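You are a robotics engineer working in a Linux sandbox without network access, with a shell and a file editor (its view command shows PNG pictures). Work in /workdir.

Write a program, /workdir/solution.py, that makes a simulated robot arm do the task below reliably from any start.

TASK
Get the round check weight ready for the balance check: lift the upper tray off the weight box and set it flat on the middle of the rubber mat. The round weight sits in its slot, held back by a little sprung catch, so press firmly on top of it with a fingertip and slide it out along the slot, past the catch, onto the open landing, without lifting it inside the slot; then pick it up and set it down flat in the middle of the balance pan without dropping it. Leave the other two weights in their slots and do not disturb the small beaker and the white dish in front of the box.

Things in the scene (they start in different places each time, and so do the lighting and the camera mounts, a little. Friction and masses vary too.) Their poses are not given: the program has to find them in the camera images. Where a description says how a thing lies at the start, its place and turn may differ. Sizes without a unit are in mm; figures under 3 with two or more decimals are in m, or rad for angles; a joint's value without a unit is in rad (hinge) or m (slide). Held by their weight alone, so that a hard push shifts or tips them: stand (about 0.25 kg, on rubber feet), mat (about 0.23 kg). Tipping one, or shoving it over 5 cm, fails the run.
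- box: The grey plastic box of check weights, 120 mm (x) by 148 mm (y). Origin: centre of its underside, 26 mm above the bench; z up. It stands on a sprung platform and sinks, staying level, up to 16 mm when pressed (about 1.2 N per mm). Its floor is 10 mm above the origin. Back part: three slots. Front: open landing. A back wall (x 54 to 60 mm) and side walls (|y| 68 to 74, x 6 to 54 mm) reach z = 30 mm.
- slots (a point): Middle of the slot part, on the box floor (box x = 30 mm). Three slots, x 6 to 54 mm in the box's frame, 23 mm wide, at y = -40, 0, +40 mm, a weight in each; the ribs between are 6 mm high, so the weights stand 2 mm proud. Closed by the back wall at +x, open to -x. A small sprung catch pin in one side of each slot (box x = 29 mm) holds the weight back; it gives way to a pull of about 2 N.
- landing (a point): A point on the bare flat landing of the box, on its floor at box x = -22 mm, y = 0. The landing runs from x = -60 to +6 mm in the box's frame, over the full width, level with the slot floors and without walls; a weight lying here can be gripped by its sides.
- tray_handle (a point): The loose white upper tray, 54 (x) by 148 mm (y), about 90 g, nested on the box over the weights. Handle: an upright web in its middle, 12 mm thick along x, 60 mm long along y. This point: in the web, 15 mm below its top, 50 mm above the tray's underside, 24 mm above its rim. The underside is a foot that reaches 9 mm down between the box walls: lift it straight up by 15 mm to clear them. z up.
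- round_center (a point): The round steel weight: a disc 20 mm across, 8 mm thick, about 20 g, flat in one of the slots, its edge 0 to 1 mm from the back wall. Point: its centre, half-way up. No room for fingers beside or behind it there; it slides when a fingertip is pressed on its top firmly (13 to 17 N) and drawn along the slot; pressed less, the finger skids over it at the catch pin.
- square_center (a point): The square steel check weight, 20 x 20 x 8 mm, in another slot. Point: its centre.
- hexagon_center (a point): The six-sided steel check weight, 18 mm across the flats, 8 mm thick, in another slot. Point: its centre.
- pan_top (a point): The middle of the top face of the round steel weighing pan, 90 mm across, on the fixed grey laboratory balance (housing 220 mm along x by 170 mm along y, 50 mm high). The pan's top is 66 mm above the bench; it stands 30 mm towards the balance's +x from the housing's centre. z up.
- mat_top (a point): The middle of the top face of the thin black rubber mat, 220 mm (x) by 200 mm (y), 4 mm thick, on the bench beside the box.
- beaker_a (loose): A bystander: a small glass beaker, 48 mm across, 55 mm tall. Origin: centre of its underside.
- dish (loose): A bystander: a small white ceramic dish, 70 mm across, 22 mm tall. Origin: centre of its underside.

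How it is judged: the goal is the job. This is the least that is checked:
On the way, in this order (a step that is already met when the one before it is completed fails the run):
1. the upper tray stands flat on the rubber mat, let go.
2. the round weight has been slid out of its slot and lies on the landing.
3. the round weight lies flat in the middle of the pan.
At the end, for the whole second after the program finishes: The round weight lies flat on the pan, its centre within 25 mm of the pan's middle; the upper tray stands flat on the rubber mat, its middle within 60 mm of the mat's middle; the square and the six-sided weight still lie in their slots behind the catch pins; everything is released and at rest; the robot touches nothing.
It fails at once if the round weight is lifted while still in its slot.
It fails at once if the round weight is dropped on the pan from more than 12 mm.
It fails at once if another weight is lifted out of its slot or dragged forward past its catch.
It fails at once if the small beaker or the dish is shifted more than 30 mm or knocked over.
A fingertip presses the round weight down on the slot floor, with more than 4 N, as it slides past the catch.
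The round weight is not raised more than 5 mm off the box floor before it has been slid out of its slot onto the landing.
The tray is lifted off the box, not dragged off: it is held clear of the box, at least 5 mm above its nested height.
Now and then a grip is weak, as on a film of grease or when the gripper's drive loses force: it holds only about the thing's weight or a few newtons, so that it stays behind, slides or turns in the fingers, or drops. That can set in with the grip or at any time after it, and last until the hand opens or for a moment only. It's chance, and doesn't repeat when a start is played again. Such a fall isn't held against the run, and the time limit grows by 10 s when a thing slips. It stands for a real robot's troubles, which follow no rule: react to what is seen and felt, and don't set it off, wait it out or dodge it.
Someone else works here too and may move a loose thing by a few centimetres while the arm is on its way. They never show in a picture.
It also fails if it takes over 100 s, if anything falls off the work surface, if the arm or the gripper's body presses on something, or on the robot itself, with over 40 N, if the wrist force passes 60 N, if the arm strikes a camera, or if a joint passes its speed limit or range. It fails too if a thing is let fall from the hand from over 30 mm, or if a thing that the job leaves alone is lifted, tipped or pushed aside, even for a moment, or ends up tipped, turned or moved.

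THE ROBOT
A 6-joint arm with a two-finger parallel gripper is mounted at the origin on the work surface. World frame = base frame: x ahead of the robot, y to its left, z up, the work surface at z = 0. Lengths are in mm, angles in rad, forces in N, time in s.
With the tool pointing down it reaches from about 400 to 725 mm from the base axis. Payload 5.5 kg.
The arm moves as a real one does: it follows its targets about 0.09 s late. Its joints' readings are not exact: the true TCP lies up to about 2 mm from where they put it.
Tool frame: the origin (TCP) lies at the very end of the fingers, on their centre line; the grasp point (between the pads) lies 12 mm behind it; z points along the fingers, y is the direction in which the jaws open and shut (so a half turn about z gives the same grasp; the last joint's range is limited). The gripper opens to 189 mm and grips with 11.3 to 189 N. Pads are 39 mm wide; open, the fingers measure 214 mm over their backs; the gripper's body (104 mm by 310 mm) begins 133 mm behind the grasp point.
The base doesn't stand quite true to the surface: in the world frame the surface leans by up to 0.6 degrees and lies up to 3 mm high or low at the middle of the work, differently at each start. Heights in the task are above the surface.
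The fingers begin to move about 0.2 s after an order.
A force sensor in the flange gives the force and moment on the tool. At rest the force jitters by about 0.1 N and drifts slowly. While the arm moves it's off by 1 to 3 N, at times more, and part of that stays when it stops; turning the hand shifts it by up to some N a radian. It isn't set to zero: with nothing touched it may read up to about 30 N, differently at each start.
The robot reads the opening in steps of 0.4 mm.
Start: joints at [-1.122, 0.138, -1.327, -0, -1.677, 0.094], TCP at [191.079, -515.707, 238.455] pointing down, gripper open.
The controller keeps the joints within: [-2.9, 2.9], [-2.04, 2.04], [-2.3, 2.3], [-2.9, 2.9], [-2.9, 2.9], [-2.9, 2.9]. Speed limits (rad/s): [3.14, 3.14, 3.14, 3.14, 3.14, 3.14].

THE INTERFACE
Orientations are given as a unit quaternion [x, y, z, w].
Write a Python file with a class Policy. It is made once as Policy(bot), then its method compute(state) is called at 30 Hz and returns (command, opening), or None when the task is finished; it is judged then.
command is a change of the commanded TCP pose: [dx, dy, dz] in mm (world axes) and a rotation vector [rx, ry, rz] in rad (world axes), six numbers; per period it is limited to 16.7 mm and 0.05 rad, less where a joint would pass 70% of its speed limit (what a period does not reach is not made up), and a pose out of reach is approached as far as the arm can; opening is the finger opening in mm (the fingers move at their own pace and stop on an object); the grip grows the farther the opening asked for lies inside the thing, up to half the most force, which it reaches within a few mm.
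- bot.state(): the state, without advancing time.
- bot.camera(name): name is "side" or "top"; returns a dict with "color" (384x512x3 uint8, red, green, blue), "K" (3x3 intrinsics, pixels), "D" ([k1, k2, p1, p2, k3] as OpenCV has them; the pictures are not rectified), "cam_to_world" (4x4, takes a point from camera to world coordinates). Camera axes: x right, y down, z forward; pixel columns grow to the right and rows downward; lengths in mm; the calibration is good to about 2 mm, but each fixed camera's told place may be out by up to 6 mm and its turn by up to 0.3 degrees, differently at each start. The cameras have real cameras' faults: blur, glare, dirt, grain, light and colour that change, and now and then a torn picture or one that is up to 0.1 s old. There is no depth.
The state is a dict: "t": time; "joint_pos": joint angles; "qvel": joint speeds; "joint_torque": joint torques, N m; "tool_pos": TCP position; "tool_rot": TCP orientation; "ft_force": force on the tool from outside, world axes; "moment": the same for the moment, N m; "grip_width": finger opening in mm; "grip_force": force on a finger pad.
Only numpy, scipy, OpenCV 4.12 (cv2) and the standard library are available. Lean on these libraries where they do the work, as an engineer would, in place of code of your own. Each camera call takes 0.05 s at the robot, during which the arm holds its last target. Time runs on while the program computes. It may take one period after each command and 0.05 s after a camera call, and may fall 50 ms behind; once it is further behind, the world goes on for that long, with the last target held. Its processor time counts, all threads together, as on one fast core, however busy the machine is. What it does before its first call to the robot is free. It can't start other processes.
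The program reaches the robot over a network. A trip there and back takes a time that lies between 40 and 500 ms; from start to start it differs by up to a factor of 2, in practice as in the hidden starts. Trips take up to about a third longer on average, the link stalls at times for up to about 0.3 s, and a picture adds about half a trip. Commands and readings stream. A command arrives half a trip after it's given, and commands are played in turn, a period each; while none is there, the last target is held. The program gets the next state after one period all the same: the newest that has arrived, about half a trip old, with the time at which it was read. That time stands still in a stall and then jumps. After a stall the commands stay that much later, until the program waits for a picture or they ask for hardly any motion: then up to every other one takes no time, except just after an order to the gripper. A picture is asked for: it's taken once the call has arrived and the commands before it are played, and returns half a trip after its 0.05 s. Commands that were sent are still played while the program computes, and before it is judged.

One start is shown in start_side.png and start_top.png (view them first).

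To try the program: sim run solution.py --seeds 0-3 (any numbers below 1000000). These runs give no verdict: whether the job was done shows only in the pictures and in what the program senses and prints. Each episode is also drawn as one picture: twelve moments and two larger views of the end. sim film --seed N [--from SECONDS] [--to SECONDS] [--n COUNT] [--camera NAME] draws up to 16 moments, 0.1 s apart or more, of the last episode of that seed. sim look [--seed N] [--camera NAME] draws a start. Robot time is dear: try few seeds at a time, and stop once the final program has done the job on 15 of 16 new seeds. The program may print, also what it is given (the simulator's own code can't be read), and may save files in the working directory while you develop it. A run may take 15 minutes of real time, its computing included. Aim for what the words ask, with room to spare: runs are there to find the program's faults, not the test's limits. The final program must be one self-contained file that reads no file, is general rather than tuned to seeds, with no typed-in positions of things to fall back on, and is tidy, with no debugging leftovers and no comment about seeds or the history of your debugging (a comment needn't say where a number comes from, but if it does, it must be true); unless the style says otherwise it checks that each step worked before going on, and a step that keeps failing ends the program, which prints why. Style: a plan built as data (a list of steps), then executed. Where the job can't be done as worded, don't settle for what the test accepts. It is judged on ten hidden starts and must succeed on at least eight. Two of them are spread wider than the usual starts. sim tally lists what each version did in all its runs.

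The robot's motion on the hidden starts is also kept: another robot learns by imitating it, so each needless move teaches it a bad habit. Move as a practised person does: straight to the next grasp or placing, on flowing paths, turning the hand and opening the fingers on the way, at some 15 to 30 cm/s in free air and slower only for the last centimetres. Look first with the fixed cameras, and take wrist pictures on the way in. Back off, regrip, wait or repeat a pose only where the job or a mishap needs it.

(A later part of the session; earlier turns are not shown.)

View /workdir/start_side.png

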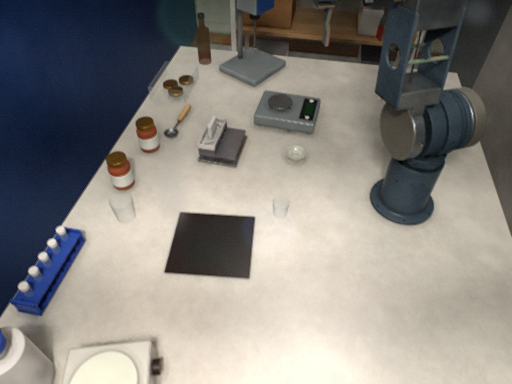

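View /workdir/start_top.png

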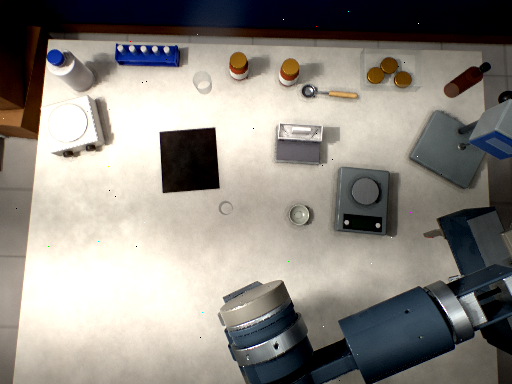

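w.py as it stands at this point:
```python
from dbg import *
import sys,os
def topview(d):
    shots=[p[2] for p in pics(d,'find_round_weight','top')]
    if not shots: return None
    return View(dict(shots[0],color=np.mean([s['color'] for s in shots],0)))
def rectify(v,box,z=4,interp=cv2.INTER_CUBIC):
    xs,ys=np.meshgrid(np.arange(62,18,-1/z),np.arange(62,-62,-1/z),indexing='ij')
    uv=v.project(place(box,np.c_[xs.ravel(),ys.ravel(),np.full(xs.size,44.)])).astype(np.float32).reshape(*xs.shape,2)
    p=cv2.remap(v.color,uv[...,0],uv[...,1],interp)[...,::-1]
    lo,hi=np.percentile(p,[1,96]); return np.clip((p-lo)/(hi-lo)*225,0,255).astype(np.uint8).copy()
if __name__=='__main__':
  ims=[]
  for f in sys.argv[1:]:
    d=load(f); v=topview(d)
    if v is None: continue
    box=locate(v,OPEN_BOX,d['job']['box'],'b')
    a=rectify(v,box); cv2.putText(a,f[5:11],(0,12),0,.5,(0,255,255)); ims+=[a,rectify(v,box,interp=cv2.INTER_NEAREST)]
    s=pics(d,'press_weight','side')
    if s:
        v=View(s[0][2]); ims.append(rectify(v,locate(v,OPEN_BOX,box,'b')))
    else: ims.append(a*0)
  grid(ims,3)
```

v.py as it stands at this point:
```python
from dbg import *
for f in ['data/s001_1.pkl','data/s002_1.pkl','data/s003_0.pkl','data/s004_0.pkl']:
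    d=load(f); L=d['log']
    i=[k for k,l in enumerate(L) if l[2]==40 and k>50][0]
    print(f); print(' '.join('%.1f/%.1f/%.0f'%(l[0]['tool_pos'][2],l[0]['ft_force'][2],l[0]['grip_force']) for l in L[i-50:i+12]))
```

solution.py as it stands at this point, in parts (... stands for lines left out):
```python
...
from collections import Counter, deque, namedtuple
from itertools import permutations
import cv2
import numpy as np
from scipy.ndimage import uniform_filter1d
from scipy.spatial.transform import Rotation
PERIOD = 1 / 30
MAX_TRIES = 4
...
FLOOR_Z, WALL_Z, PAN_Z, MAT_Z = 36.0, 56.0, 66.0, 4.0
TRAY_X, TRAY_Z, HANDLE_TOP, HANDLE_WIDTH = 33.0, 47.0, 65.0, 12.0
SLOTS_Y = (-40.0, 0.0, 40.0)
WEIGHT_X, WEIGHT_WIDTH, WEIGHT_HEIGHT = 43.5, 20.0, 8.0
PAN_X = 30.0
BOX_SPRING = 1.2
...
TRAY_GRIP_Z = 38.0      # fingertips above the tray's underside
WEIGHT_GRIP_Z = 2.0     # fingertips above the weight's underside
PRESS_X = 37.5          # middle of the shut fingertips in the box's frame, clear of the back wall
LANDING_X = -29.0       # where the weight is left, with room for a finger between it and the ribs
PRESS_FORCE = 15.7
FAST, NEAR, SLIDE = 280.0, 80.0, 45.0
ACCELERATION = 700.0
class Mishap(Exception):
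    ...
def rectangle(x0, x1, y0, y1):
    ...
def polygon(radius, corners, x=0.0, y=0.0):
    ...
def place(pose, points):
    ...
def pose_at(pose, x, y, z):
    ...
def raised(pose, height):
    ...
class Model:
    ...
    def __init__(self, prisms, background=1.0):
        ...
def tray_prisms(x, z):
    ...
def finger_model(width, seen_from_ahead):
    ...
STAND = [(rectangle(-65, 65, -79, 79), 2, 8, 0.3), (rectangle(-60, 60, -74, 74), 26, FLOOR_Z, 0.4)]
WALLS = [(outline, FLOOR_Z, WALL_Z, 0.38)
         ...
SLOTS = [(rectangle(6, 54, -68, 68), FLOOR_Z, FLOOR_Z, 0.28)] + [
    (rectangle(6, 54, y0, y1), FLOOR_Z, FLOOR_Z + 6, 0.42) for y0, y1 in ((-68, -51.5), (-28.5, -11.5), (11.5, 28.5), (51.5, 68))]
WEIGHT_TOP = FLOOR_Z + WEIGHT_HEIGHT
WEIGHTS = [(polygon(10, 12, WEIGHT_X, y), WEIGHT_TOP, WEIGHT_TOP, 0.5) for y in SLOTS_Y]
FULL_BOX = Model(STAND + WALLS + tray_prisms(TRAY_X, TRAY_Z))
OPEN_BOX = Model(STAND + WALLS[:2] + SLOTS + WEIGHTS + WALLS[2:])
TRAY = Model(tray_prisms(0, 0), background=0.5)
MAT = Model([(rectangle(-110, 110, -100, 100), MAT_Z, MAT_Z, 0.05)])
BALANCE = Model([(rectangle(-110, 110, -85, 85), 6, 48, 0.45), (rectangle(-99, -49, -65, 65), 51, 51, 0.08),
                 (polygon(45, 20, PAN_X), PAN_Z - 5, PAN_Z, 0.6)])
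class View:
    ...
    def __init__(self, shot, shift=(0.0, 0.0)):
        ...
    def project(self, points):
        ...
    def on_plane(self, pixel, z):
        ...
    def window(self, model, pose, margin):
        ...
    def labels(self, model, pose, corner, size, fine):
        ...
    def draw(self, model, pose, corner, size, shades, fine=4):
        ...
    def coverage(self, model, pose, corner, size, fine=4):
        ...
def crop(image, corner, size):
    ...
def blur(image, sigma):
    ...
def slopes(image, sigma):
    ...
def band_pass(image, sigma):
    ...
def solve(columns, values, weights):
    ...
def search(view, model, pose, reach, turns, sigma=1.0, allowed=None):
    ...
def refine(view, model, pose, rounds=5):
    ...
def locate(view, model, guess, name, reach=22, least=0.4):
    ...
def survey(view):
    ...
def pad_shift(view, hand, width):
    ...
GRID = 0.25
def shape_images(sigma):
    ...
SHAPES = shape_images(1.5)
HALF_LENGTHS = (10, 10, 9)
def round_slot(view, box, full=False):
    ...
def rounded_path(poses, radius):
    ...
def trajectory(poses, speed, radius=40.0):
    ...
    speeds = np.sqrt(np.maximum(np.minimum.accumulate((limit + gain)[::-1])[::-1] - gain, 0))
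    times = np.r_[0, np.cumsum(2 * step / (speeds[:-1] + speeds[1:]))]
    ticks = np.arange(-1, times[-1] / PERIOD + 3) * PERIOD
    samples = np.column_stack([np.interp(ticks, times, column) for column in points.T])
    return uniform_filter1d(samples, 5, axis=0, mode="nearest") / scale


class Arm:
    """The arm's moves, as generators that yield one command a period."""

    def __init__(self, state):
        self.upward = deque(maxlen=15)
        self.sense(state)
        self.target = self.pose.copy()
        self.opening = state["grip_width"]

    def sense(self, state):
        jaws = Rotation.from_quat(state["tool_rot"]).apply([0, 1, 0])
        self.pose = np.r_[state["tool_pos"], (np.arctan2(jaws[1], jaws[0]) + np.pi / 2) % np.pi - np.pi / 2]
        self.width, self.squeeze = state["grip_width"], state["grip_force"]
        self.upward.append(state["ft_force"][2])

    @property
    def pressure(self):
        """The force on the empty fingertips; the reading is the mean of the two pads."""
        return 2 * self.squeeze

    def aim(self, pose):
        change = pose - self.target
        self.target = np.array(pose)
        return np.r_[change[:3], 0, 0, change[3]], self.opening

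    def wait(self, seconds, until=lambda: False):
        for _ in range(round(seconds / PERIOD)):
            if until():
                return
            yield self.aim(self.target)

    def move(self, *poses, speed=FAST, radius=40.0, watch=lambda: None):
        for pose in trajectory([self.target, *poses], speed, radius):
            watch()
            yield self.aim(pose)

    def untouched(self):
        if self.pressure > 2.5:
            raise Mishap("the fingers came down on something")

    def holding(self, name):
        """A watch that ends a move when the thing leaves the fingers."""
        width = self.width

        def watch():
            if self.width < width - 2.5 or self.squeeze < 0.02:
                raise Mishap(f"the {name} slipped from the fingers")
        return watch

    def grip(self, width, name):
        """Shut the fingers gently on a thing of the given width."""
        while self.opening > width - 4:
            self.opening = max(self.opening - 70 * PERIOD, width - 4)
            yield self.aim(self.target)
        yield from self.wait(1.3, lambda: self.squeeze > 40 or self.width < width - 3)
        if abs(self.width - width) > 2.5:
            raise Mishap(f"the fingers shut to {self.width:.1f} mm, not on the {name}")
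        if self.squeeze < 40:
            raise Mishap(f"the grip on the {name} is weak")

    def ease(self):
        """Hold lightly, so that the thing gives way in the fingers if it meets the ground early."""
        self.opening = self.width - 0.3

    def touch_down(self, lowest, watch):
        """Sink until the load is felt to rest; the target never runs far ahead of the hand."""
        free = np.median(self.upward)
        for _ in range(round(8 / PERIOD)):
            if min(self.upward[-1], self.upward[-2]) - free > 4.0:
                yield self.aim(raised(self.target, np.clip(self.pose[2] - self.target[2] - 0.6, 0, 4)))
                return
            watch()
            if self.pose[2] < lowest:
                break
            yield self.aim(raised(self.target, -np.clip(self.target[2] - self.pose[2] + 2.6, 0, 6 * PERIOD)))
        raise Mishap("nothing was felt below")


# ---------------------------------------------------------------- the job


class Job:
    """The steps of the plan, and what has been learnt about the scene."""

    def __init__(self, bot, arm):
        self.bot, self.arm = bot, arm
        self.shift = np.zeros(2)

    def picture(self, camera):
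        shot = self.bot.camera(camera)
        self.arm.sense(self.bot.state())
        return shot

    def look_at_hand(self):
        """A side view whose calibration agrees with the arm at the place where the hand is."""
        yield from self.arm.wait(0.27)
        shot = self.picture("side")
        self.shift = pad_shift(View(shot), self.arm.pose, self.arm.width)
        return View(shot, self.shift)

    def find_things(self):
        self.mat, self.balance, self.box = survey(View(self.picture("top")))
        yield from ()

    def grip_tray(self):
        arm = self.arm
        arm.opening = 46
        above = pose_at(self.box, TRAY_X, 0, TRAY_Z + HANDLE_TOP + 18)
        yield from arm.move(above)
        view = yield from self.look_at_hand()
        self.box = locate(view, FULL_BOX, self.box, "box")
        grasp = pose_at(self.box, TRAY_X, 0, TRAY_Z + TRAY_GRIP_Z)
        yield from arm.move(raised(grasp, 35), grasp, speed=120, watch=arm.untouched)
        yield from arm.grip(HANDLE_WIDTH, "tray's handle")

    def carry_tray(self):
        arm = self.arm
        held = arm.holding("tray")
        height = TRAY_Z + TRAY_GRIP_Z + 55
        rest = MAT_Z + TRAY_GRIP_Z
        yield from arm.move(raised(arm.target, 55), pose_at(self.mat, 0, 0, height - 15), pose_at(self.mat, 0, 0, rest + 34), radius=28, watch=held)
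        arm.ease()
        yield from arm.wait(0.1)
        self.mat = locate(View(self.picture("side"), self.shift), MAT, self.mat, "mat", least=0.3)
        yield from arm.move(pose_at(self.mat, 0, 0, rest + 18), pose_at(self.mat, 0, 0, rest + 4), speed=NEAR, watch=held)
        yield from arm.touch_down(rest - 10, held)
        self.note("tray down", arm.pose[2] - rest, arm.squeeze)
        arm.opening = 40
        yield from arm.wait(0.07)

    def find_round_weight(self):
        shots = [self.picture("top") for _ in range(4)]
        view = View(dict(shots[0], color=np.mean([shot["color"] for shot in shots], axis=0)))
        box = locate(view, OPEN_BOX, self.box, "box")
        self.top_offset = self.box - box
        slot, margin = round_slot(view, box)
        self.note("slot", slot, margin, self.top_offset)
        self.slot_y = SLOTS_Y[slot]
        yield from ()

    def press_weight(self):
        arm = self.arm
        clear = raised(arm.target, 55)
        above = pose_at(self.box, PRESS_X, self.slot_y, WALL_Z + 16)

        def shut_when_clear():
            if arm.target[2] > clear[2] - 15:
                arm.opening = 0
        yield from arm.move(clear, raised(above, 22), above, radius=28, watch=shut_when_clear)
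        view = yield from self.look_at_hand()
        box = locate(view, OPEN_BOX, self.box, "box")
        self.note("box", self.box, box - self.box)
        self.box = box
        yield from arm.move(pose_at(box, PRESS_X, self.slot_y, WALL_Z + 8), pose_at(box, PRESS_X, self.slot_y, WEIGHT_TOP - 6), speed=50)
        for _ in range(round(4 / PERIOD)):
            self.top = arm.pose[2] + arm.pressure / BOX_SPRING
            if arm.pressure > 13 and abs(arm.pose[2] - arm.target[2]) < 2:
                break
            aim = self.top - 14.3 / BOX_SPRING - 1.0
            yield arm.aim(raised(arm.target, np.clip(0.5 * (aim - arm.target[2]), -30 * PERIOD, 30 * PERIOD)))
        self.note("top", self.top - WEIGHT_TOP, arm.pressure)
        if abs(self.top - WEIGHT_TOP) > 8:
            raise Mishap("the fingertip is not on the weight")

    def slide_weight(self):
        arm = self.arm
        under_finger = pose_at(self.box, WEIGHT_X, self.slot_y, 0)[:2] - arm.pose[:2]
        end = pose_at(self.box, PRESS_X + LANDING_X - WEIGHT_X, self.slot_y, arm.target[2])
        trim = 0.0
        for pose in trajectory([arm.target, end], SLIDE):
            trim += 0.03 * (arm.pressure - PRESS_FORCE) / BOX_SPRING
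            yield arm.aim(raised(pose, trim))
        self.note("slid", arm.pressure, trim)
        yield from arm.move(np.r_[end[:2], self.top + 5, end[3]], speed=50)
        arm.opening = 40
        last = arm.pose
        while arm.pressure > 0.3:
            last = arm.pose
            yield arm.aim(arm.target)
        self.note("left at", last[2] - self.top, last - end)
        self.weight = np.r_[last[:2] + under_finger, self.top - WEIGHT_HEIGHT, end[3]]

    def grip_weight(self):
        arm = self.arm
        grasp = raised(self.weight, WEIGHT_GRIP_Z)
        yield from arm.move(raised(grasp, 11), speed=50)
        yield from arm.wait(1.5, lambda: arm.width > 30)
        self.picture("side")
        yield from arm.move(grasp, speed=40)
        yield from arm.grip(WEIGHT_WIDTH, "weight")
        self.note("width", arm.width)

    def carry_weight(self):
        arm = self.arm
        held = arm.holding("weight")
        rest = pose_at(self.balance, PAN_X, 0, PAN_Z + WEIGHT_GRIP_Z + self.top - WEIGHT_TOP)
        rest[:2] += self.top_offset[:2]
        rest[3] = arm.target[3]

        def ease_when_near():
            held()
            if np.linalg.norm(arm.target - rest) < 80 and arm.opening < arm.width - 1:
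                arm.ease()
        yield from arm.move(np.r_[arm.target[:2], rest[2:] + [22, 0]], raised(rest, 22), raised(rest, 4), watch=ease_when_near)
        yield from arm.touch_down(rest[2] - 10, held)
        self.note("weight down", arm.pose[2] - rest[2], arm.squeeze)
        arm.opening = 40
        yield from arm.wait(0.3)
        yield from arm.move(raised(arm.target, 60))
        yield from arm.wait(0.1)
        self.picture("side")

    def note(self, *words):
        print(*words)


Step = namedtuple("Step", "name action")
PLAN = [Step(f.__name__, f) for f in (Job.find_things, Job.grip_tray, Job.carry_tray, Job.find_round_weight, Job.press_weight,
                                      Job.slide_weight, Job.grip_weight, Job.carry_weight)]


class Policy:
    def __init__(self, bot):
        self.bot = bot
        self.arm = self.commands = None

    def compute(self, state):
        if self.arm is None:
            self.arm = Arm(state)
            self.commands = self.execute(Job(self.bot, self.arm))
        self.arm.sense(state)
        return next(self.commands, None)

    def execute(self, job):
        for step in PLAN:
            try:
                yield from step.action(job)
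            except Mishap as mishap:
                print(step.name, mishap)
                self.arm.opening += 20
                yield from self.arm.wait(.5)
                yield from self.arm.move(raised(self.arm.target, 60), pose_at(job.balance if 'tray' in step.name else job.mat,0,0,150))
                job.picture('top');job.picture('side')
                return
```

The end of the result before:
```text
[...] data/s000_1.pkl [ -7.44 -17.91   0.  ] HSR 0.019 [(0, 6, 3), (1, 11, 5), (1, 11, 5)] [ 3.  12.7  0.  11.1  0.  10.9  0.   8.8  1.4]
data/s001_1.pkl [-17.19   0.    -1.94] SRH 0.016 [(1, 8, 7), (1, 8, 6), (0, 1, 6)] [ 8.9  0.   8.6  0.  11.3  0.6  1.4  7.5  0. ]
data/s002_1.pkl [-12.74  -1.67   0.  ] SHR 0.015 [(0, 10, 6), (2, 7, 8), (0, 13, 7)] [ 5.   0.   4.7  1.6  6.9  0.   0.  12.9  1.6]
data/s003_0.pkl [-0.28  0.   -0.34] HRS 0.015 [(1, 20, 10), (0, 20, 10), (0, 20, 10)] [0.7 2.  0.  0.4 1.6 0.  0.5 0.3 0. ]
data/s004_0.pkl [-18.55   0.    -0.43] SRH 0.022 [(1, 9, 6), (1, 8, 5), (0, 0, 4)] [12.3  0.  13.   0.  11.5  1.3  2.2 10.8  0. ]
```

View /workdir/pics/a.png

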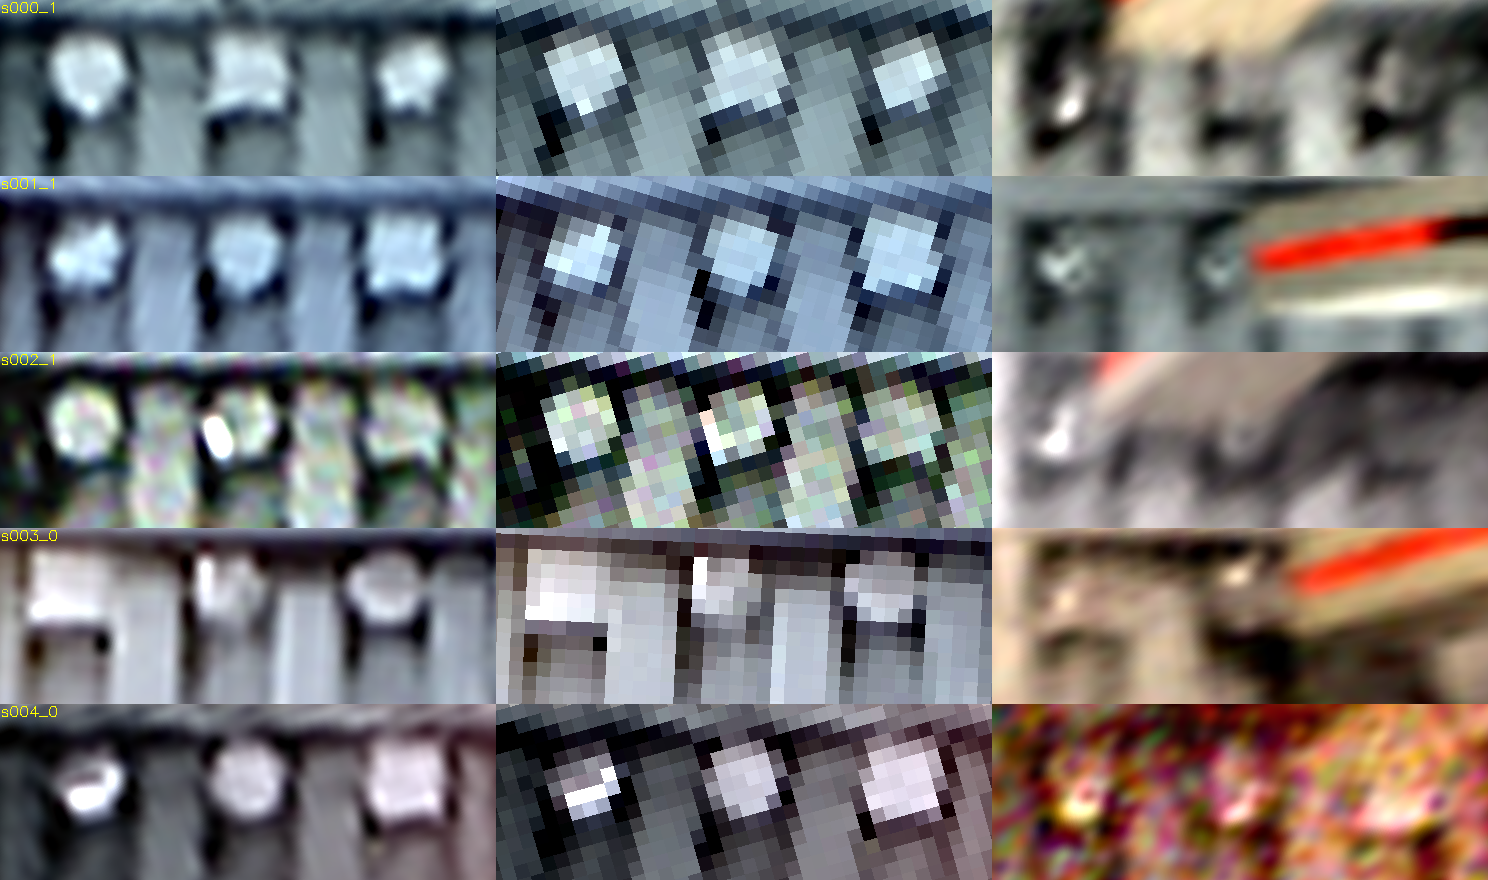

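```bash
cd /workdir; cat > v.py <<'E'
from w import *
ims=[]
for f in ['data/s000_1.pkl','data/s003_0.pkl','data/s004_0.pkl']:
    d=load(f); box=d['job']['box']
    v=View(pics(d,'find_things','top')[0][2]); b=locate(v,FULL_BOX,box,'');print(b); ims.append(overlay(v,FULL_BOX,b,7,36))
    v=topview(d); b=locate(v,OPEN_BOX,box,'');print(b); ims.append(overlay(v,OPEN_BOX,b,7,36))
    for tag,m in (('grip_tray',FULL_BOX),('press_weight',OPEN_BOX)):
        p=pics(d,tag,'side')[0]; sh=pad_shift(View(p[2]),hp(p[3]),p[3]['grip_width']); v=View(p[2],sh)
        b=locate(v,m,box,''); print(b,sh,locate(View(p[2]),m,box,''),p[3]['qvel']); ims.append(overlay(v,m,b,7,36))
grid(ims,4)
E
python3 v.py
```

View /workdir/pics/a.png

```text
[640.29 -88.84  -0.    -0.36]
[638.48 -88.2   -0.    -0.34]
[638.14 -88.37  -0.    -0.35] [0.06 1.44] [636.13 -81.45  -0.    -0.35] [ 0.  0.  0. -0. -0.  0.]
[638.11 -84.33  -0.    -0.33] [0.44 0.94] [635.71 -80.32  -0.    -0.33] [-0.    0.   -0.01 -0.    0.   -0.  ]
[577.16 -21.53  -0.     0.02]
[573.88 -20.08  -0.     0.06]
[575.23  -6.54  -0.     0.05] [-1.94 -0.94] [582.26  -9.43  -0.     0.05] [ 0.  0.  0. -0. -0.  0.]
[573.77  -2.52  -0.     0.06] [-1.19 -1.31] [578.62  -7.24  -0.     0.06] [ 0.  0. -0.  0.  0.  0.]
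[545.99  74.71   0.    -0.3 ]
[544.99  76.03   0.    -0.3 ]
[548.51  72.05   0.    -0.29] [-0.19  0.56] [548.13  74.31   0.    -0.29] [-0.  0.  0. -0. -0.  0.]
[546.61  77.12   0.    -0.29] [-0.06 -0.31] [547.11  75.77   0.    -0.29] [ 0.    0.   -0.01 -0.    0.    0.  ]
```

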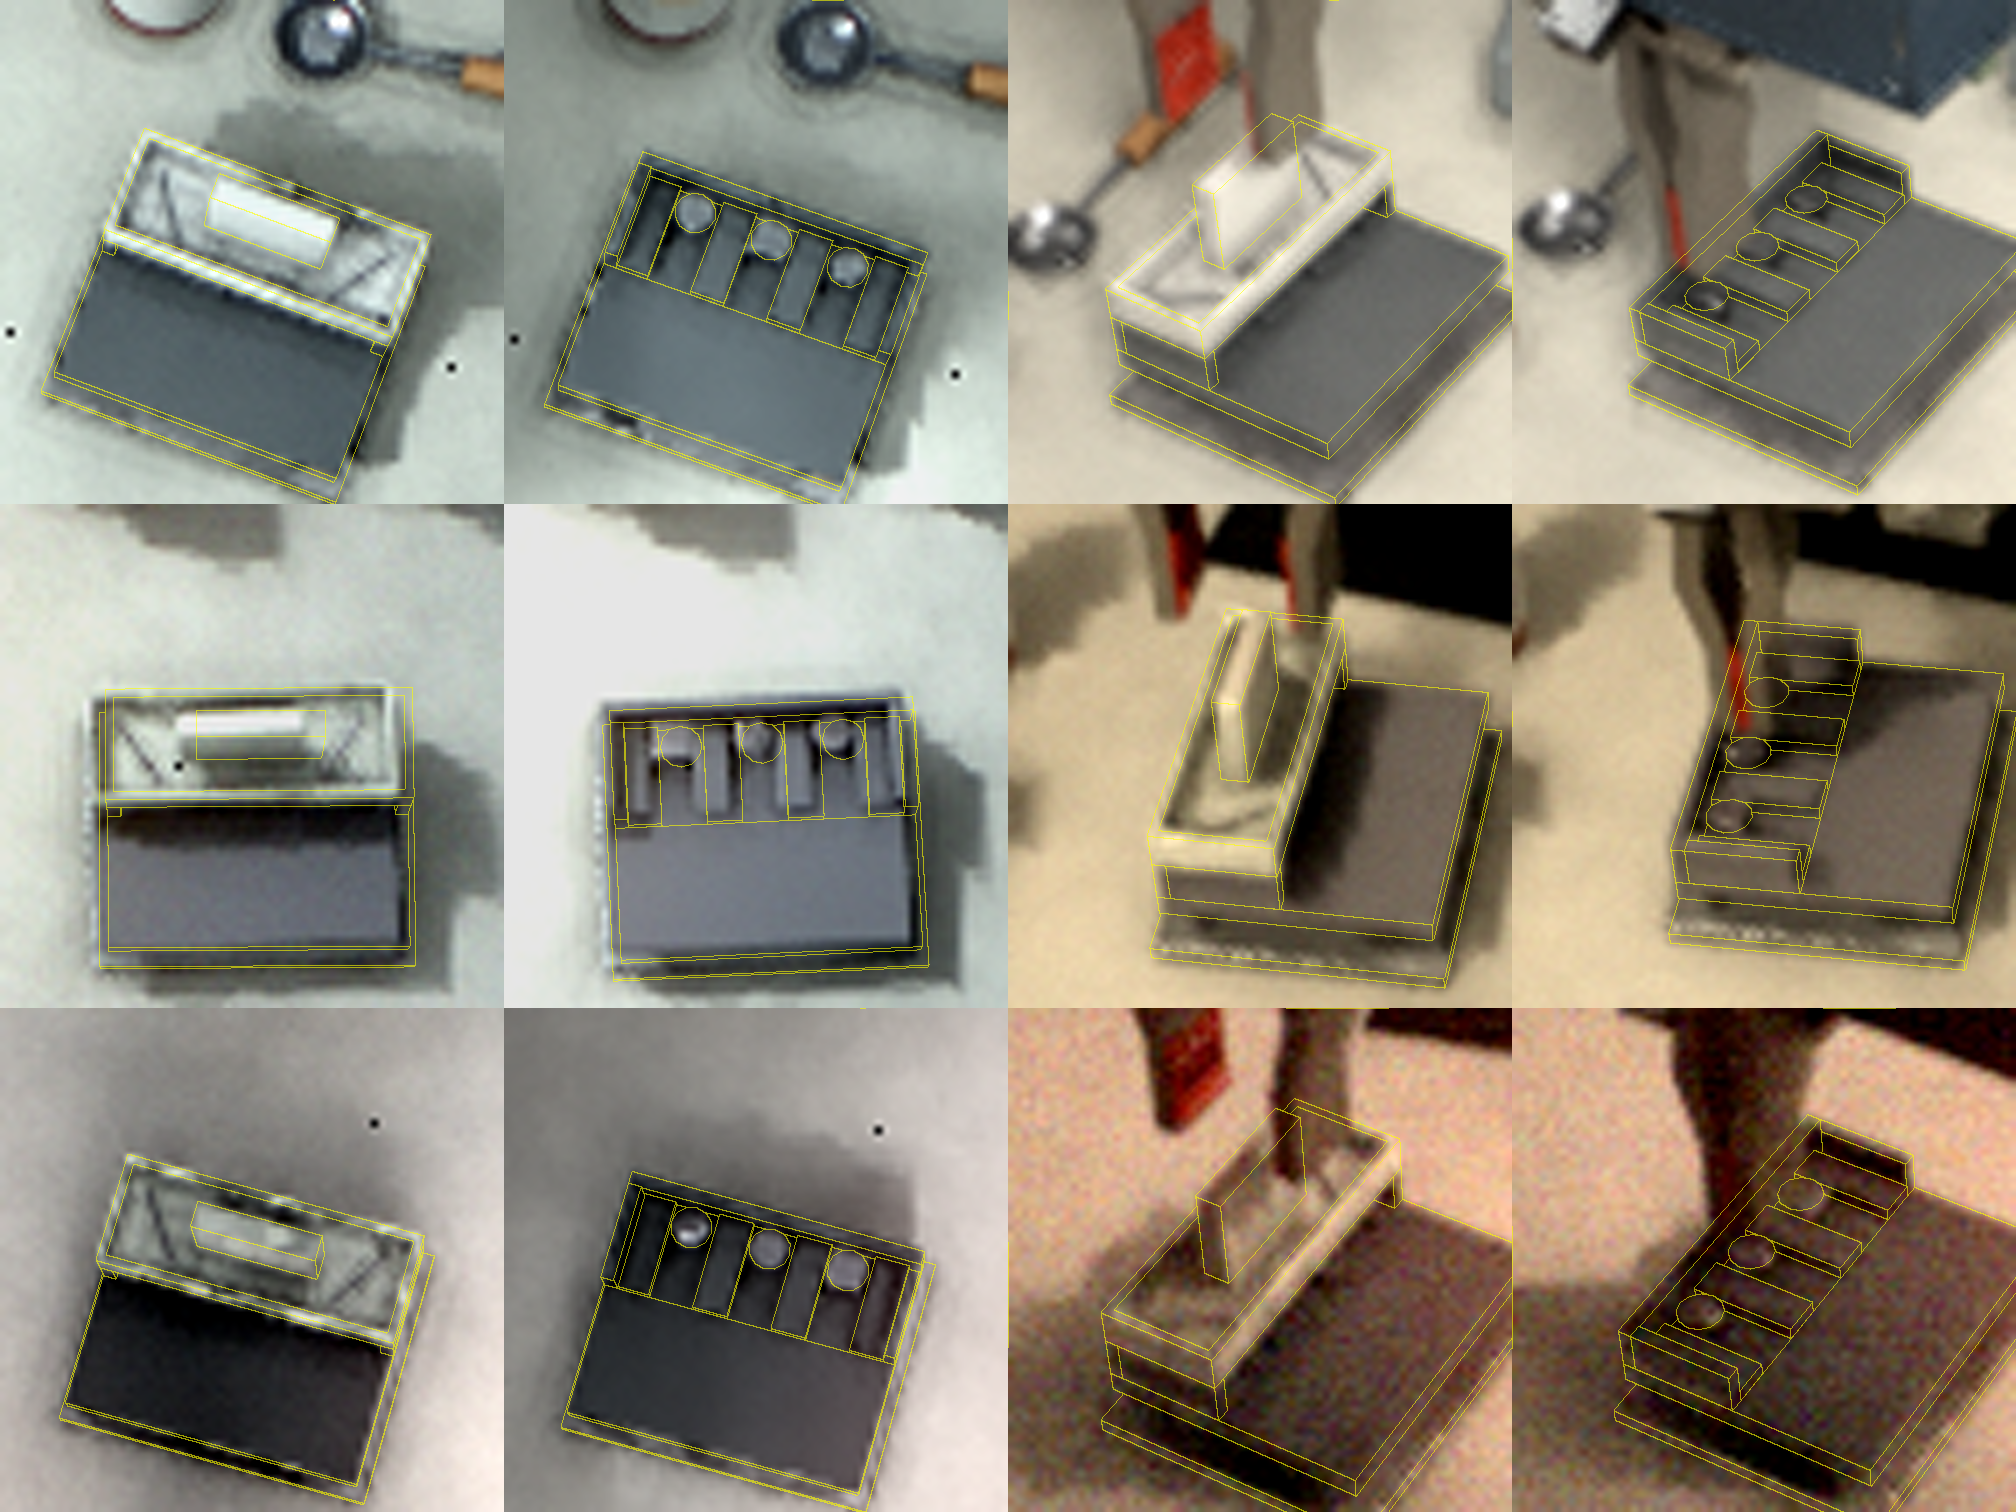

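```bash
cd /workdir; python3 - <<'E'
s=open('solution.py').read()
a=s.index('class Arm:')
s=s[:a]+'''class Arm:
    """The arm's moves, as generators that yield one command a period."""

    def __init__(self, state):
        self.upward = deque(maxlen=15)
        self.squeezes = deque(maxlen=2)
        self.sense(state)
        self.target = self.pose.copy()
        self.step = np.zeros(4)
        self.opening = state["grip_width"]

    def sense(self, state):
        jaws = Rotation.from_quat(state["tool_rot"]).apply([0, 1, 0])
        self.pose = np.r_[state["tool_pos"], (np.arctan2(jaws[1], jaws[0]) + np.pi / 2) % np.pi - np.pi / 2]
        self.width, self.squeeze = state["grip_width"], state["grip_force"]
        self.squeezes.append(self.squeeze)
        self.upward.append(state["ft_force"][2])

    @property
    def pressure(self):
        """The force on the empty fingertips; the reading is the mean of the two pads."""
        return 2 * self.squeeze

    def aim(self, pose):
        self.step, self.target = pose - self.target, np.array(pose)
        return np.r_[self.step[:3], 0, 0, self.step[3]], self.opening

    def wait(self, seconds, until=lambda: False):
        for _ in range(round(seconds / PERIOD)):
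            if until():
                return
            yield self.aim(self.target)

    def move(self, *poses, speed=FAST, radius=28.0, watch=lambda: None):
        """Move through the poses; `watch` is called each period and may end the move by raising a Mishap."""
        for pose in trajectory([self.target, *poses], speed, radius):
            watch()
            yield self.aim(pose)

    def brake(self):
        """Come to rest after a broken-off move, without going any lower."""
        step = np.r_[self.step[:2], max(self.step[2], 0), self.step[3]]
        if step.any():
            for share in np.linspace(1, 0, 8)[1:-1]:
                yield self.aim(self.target + share * step)

    def expect_untouched(self):
        if self.pressure > 2.5:
            raise Mishap("the fingers came down on something")

    def expect_holding(self):
        if max(self.squeezes) < 0.05:
            raise Mishap("it slipped from the fingers")

    def open(self, opening):
        self.opening = opening
        yield from self.wait(2.0, lambda: self.width > opening - 10)
        if self.width <= opening - 10:
            raise Mishap("the fingers do not open")

    def grip(self, grip):
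        """Shut the fingers gently on a thing; a grip that feels weak is taken again."""
        for _ in range(3):
            while self.opening > grip.firm:
                self.opening = max(self.opening - 70 * PERIOD, grip.firm)
                yield self.aim(self.target)
            yield from self.wait(1.2, lambda: self.squeeze > 40 or self.width < grip.firm + 0.4)
            unloaded = self.width + self.squeeze * grip.give
            if abs(unloaded - grip.width) > 1.5:
                raise Mishap(f"the fingers met {unloaded:.1f} mm where {grip.width:.0f} mm were expected")
            if self.squeeze > 20:
                return
            yield from self.open(grip.width + 16)
        raise Mishap("the grip stays weak")

    def touch_down(self, lowest, watch=lambda: None):
        """Sink until the ground is felt, the target never more than 2 mm ahead of the hand."""
        for _ in range(round(10 / PERIOD)):
            if min(self.upward[-1], self.upward[-2]) - np.median(self.upward) > 3.0:
                yield self.aim(raised(self.target, np.clip(self.pose[2] - self.target[2] - 0.5, 0, 4)))
                return
            watch()
            if self.pose[2] < lowest:
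                break
            yield self.aim(raised(self.target, -np.clip(self.target[2] - self.pose[2] + 2.2, 0, 7 * PERIOD)))
        raise Mishap("no ground was felt")


# ---------------------------------------------------------------- the job


class Job:
    """The steps of the plan and their recoveries, and what has been learnt about the scene."""

    def __init__(self, bot, arm):
        self.bot, self.arm = bot, arm
        self.mat = self.balance = self.box = None
        self.tray = None                    # its pose, once it no longer lies nested on the box
        self.weight = None                  # the pose of the round weight's underside
        self.weight_on_box = True
        self.slot_y = None
        self.open_box_view = None           # the top view with all weights in their slots
        self.side_shifts = []               # corrections to the side camera, in pixels
        self.top_offset = np.zeros(4)       # correction to poses from the top camera
        self.bench_z = 0.0                  # the bench's height as felt at the box

    # Looking

    def shot(self, camera):
        shot = self.bot.camera(camera)
        self.arm.sense(self.bot.state())
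        return shot

    def top_view(self, shots):
        return View(dict(shots[0], color=np.mean([shot["color"] for shot in shots], axis=0)))

    def side_view(self):
        return View(self.shot("side"), np.mean(self.side_shifts, axis=0))

    def side_view_of_hand(self):
        """A side view whose calibration is corrected by where the finger pads appear."""
        yield from self.arm.wait(0.27)
        shot = self.shot("side")
        shift = pad_shift(View(shot), self.arm.pose, self.arm.width)
        if shift is not None:
            self.side_shifts.append(shift)
        if not self.side_shifts:
            raise Mishap("the finger pads are not to be seen")
        return View(shot, np.mean(self.side_shifts[-2:], axis=0))

    def pan(self):
        return pose_at(self.balance + self.top_offset, PAN_X, 0, PAN_Z + self.bench_z)

    # Steps

    def find_things(self):
        self.mat, self.balance, self.box = survey(View(self.shot("top")))
        yield from ()

    def grip_tray(self):
        arm, nested = self.arm, self.tray is None
        tray = pose_at(self.box, TRAY_X, 0, TRAY_Z) if nested else self.tray
        arm.opening = 46
        above = raised(tray, HANDLE_TOP + 18)
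        yield from arm.move(*([] if above[2] > SAFE_Z - 15 else [at_height(above, SAFE_Z)]), above)
        view = yield from self.side_view_of_hand()
        if nested:
            self.box = locate(view, FULL_BOX, self.box, "box")
            tray = pose_at(self.box, TRAY_X, 0, TRAY_Z)
        else:
            tray = locate(view, TRAY, tray, "tray", reach=10, least=0.25)
        self.grasp = raised(tray, TRAY_GRIP_Z)
        yield from arm.move(raised(self.grasp, 35), self.grasp, speed=120, watch=arm.expect_untouched)
        yield from arm.grip(TRAY_GRIP)

    def place_tray(self):
        arm, rest = self.arm, MAT_Z + TRAY_GRIP_Z
        yield from arm.move(at_height(arm.target, SAFE_Z), at_height(self.mat, SAFE_Z - 15), at_height(self.mat, rest + 34),
                            watch=arm.expect_holding)
        arm.opening = TRAY_GRIP.light
        yield from arm.wait(0.1)
        self.mat = locate(self.side_view(), MAT, self.mat, "mat", least=0.25, otherwise=self.mat)
        yield from arm.move(at_height(self.mat, rest + 18), at_height(self.mat, rest + 3.5), speed=80, watch=arm.expect_holding)
        yield from arm.touch_down(rest - 22, arm.expect_holding)
        self.note("tray down", arm.pose[2] - rest, arm.squeeze)
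        arm.opening = 40
        yield from arm.wait(PERIOD)

    def find_round_weight(self):
        shots = [self.shot("top") for _ in range(4)]
        view = self.top_view(shots)
        box = locate_slots(view, self.box)
        slot, margin = round_slot(view, box)
        self.note("slot", slot, margin, self.box - box)
        self.open_box_view, self.box_from_top = view, box
        self.slot_y = SLOTS_Y[slot]
        self.weight_x = WEIGHT_X
        yield from self.arm.open(40)

    def press_weight(self):
        arm, x = self.arm, min(self.weight_x - 2, PRESS_X)
        above = pose_at(self.box, x, self.slot_y, WALL_Z + 16)

        def shut_when_clear():
            if arm.target[2] > MAT_Z + HANDLE_TOP + 13:
                arm.opening = 0

        if np.linalg.norm(arm.target[:2] - above[:2]) > 60:
            height = max(arm.target[2], MAT_Z + HANDLE_TOP + 28)
            yield from arm.move(at_height(arm.target, height), raised(above, 22), above, watch=shut_when_clear)
        else:
            arm.opening = 0
            yield from arm.move(above)
        view = yield from self.side_view_of_hand()
        box = locate(view, OPEN_BOX, self.box, "box")
        self.note("box", self.box, box - self.box)
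        if np.linalg.norm((box - self.box_from_top)[:2]) < 16:
            self.top_offset[:2] = (box - self.box_from_top)[:2]
        self.box = box
        yield from arm.move(pose_at(box, x, self.slot_y, WALL_Z + 8), pose_at(box, x, self.slot_y, WEIGHT_TOP - 5), speed=50,
                            watch=self.expect_clear_of_walls)
        for _ in range(round(4 / PERIOD)):
            top = arm.pose[2] + arm.pressure / BOX_SPRING
            if arm.pressure > 13 and abs(arm.pose[2] - arm.target[2]) < 2:
                break
            self.expect_clear_of_walls()
            lower = arm.target[2] - (top - 14.3 / BOX_SPRING - 1.0)
            yield arm.aim(raised(arm.target, -np.clip(0.5 * lower, -30 * PERIOD, 30 * PERIOD)))
        self.note("top", top - WEIGHT_TOP, arm.pressure)
        if not 13 < arm.pressure < 18 or abs(top - WEIGHT_TOP - 1) > 8:
            raise Mishap(f"the fingertip is not on the weight ({arm.pressure:.0f} N at a height of {top:.0f} mm)")
        self.bench_z = top - WEIGHT_TOP - 1

    def expect_clear_of_walls(self):
        if self.arm.pressure > 1 and self.arm.pose[2] > WALL_Z - 4.5:
            raise Mishap("the fingertip came down on the box's wall")

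    def slide_weight(self):
        arm = self.arm
        beside_finger = (pose_at(self.box, self.weight_x, self.slot_y, 0) - arm.pose)[:2]
        end = pose_at(self.box, LANDING_X, self.slot_y, arm.target[2])
        end[:2] -= beside_finger
        trim = 0.0
        for pose in trajectory([arm.target, end], 45):
            if not 9 < arm.pressure < 22:
                raise Mishap(f"the press changed to {arm.pressure:.0f} N")
            trim += 0.03 * (arm.pressure - PRESS_FORCE) / BOX_SPRING
            yield arm.aim(raised(pose, trim))
        self.note("slid", arm.pressure, trim)
        yield from arm.move(at_height(end, WEIGHT_TOP + self.bench_z + 6), speed=50)
        arm.opening = 40
        yield from arm.wait(1.5, lambda: arm.pressure < 0.3)
        self.weight = np.r_[arm.pose[:2] + beside_finger, FLOOR_Z + self.bench_z, end[3]]

    def grip_weight(self):
        arm = self.arm
        self.grasp = raised(self.weight, WEIGHT_GRIP_Z)
        arm.opening = 40
        if np.linalg.norm((arm.target - self.grasp)[:2]) > 100:
            yield from arm.move(at_height(self.grasp, max(arm.target[2] - 20, PAN_Z + 25)), raised(self.grasp, 14))
        else:
            yield from arm.move(raised(self.grasp, 11), speed=100)
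        yield from arm.open(40)
        if self.weight_on_box:
            yield from arm.move(self.grasp, speed=40)
        else:
            yield from arm.move(raised(self.grasp, 6), speed=40)
            yield from arm.touch_down(self.grasp[2] - 10)
            if arm.pose[2] > self.grasp[2] + 4:
                raise Mishap("the fingers came down on something")
            self.grasp = raised(arm.target, 2)
            yield from arm.move(self.grasp)
        yield from arm.grip(WEIGHT_GRIP)
        self.note("width", arm.width + arm.squeeze * WEIGHT_GRIP.give)

    def place_weight(self):
        arm = self.arm
        rest = raised(self.pan(), WEIGHT_GRIP_Z)
        rest[3] = max(arm.target[3], least_yaw(rest))

        def ease_when_near():
            arm.expect_holding()
            if np.linalg.norm((arm.target - rest)[:3]) < 30:
                arm.opening = WEIGHT_GRIP.light

        yield from arm.move(at_height(arm.target, rest[2] + 22), raised(rest, 22), raised(rest, 4), watch=ease_when_near)
        yield from arm.touch_down(rest[2] - 10, arm.expect_holding)
        self.note("weight down", arm.pose[2] - rest[2], arm.squeeze)
        yield from arm.open(36)

    def withdraw(self):
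        yield from self.arm.move(raised(self.arm.target, 70))
        yield from self.arm.wait(0.2)

    # Recoveries; each returns the step to go on with.

    def back_off(self, height):
        """Let go and rise to the given height."""
        arm = self.arm
        yield from arm.brake()
        if arm.opening > 0:
            arm.opening = max(arm.opening, 40)
            yield from arm.wait(1.0, lambda: arm.width > 30)
        yield from arm.move(at_height(arm.target, max(height, arm.target[2])))

    def was_left_behind(self):
        offset = self.arm.pose - self.grasp
        return np.linalg.norm(offset[:2]) < 12 and offset[2] < 45

    def look_again(self):
        yield from self.arm.wait(0.3)
        return Job.find_things

    def retry_tray_grip(self):
        yield from self.back_off(TRAY_Z + HANDLE_TOP + 18)
        return Job.grip_tray

    def recover_tray(self):
        arm = self.arm
        if self.was_left_behind():
            self.tray = raised(self.grasp, -TRAY_GRIP_Z)
            yield from arm.brake()
            return Job.grip_tray
        lost_at = arm.pose
        yield from self.back_off(SAFE_Z)
        yield from arm.move(at_height(self.balance, SAFE_Z))
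        yield from arm.wait(0.2)
        view = self.top_view([self.shot("top") for _ in range(2)])
        self.mat = locate(view, MAT, self.mat, "mat", least=0.25, otherwise=self.mat)
        self.tray = find_tray(view, lost_at, self.box, self.mat)
        self.note("tray", self.tray, self.mat)
        on_mat = self.tray[2] == MAT_Z and np.linalg.norm((self.tray - self.mat)[:2]) < 20
        if not on_mat:
            return Job.grip_tray
        yield from arm.move(at_height(self.mat, SAFE_Z))
        return Job.find_round_weight

    def retry_look(self):
        yield from self.back_off(SAFE_Z)
        return Job.find_round_weight

    def retry_press(self):
        yield from self.back_off(WALL_Z + 16)
        return Job.press_weight

    def recover_weight(self):
        arm = self.arm
        if max(arm.squeezes) < 0.05 and self.lifted and self.was_left_behind():
            pass
        yield from ()


Step = namedtuple("Step", "aim action recovery")
PLAN = []
'''
open('draft.py','w').write(s)
E
cat > v.py <<'E'
from w import *
ims=[]
for f in ['data/s000_1.pkl','data/s001_1.pkl','data/s003_0.pkl']:
    d=load(f); box=d['job']['box']; a=topview(d); b=View(pics(d,'other','top')[0][2])
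    ims+=[zoom(a,box[:3],6,50)[0],zoom(b,box[:3],6,50)[0]]
    b.color=np.dstack([128+300*band_pass(np.log(b.grey+15)-np.log(a.grey+15),.7)]*3); ims.append(zoom(b,box[:3],6,50)[0])
grid(ims,3)
E
python3 v.py
```

View /workdir/pics/a.png

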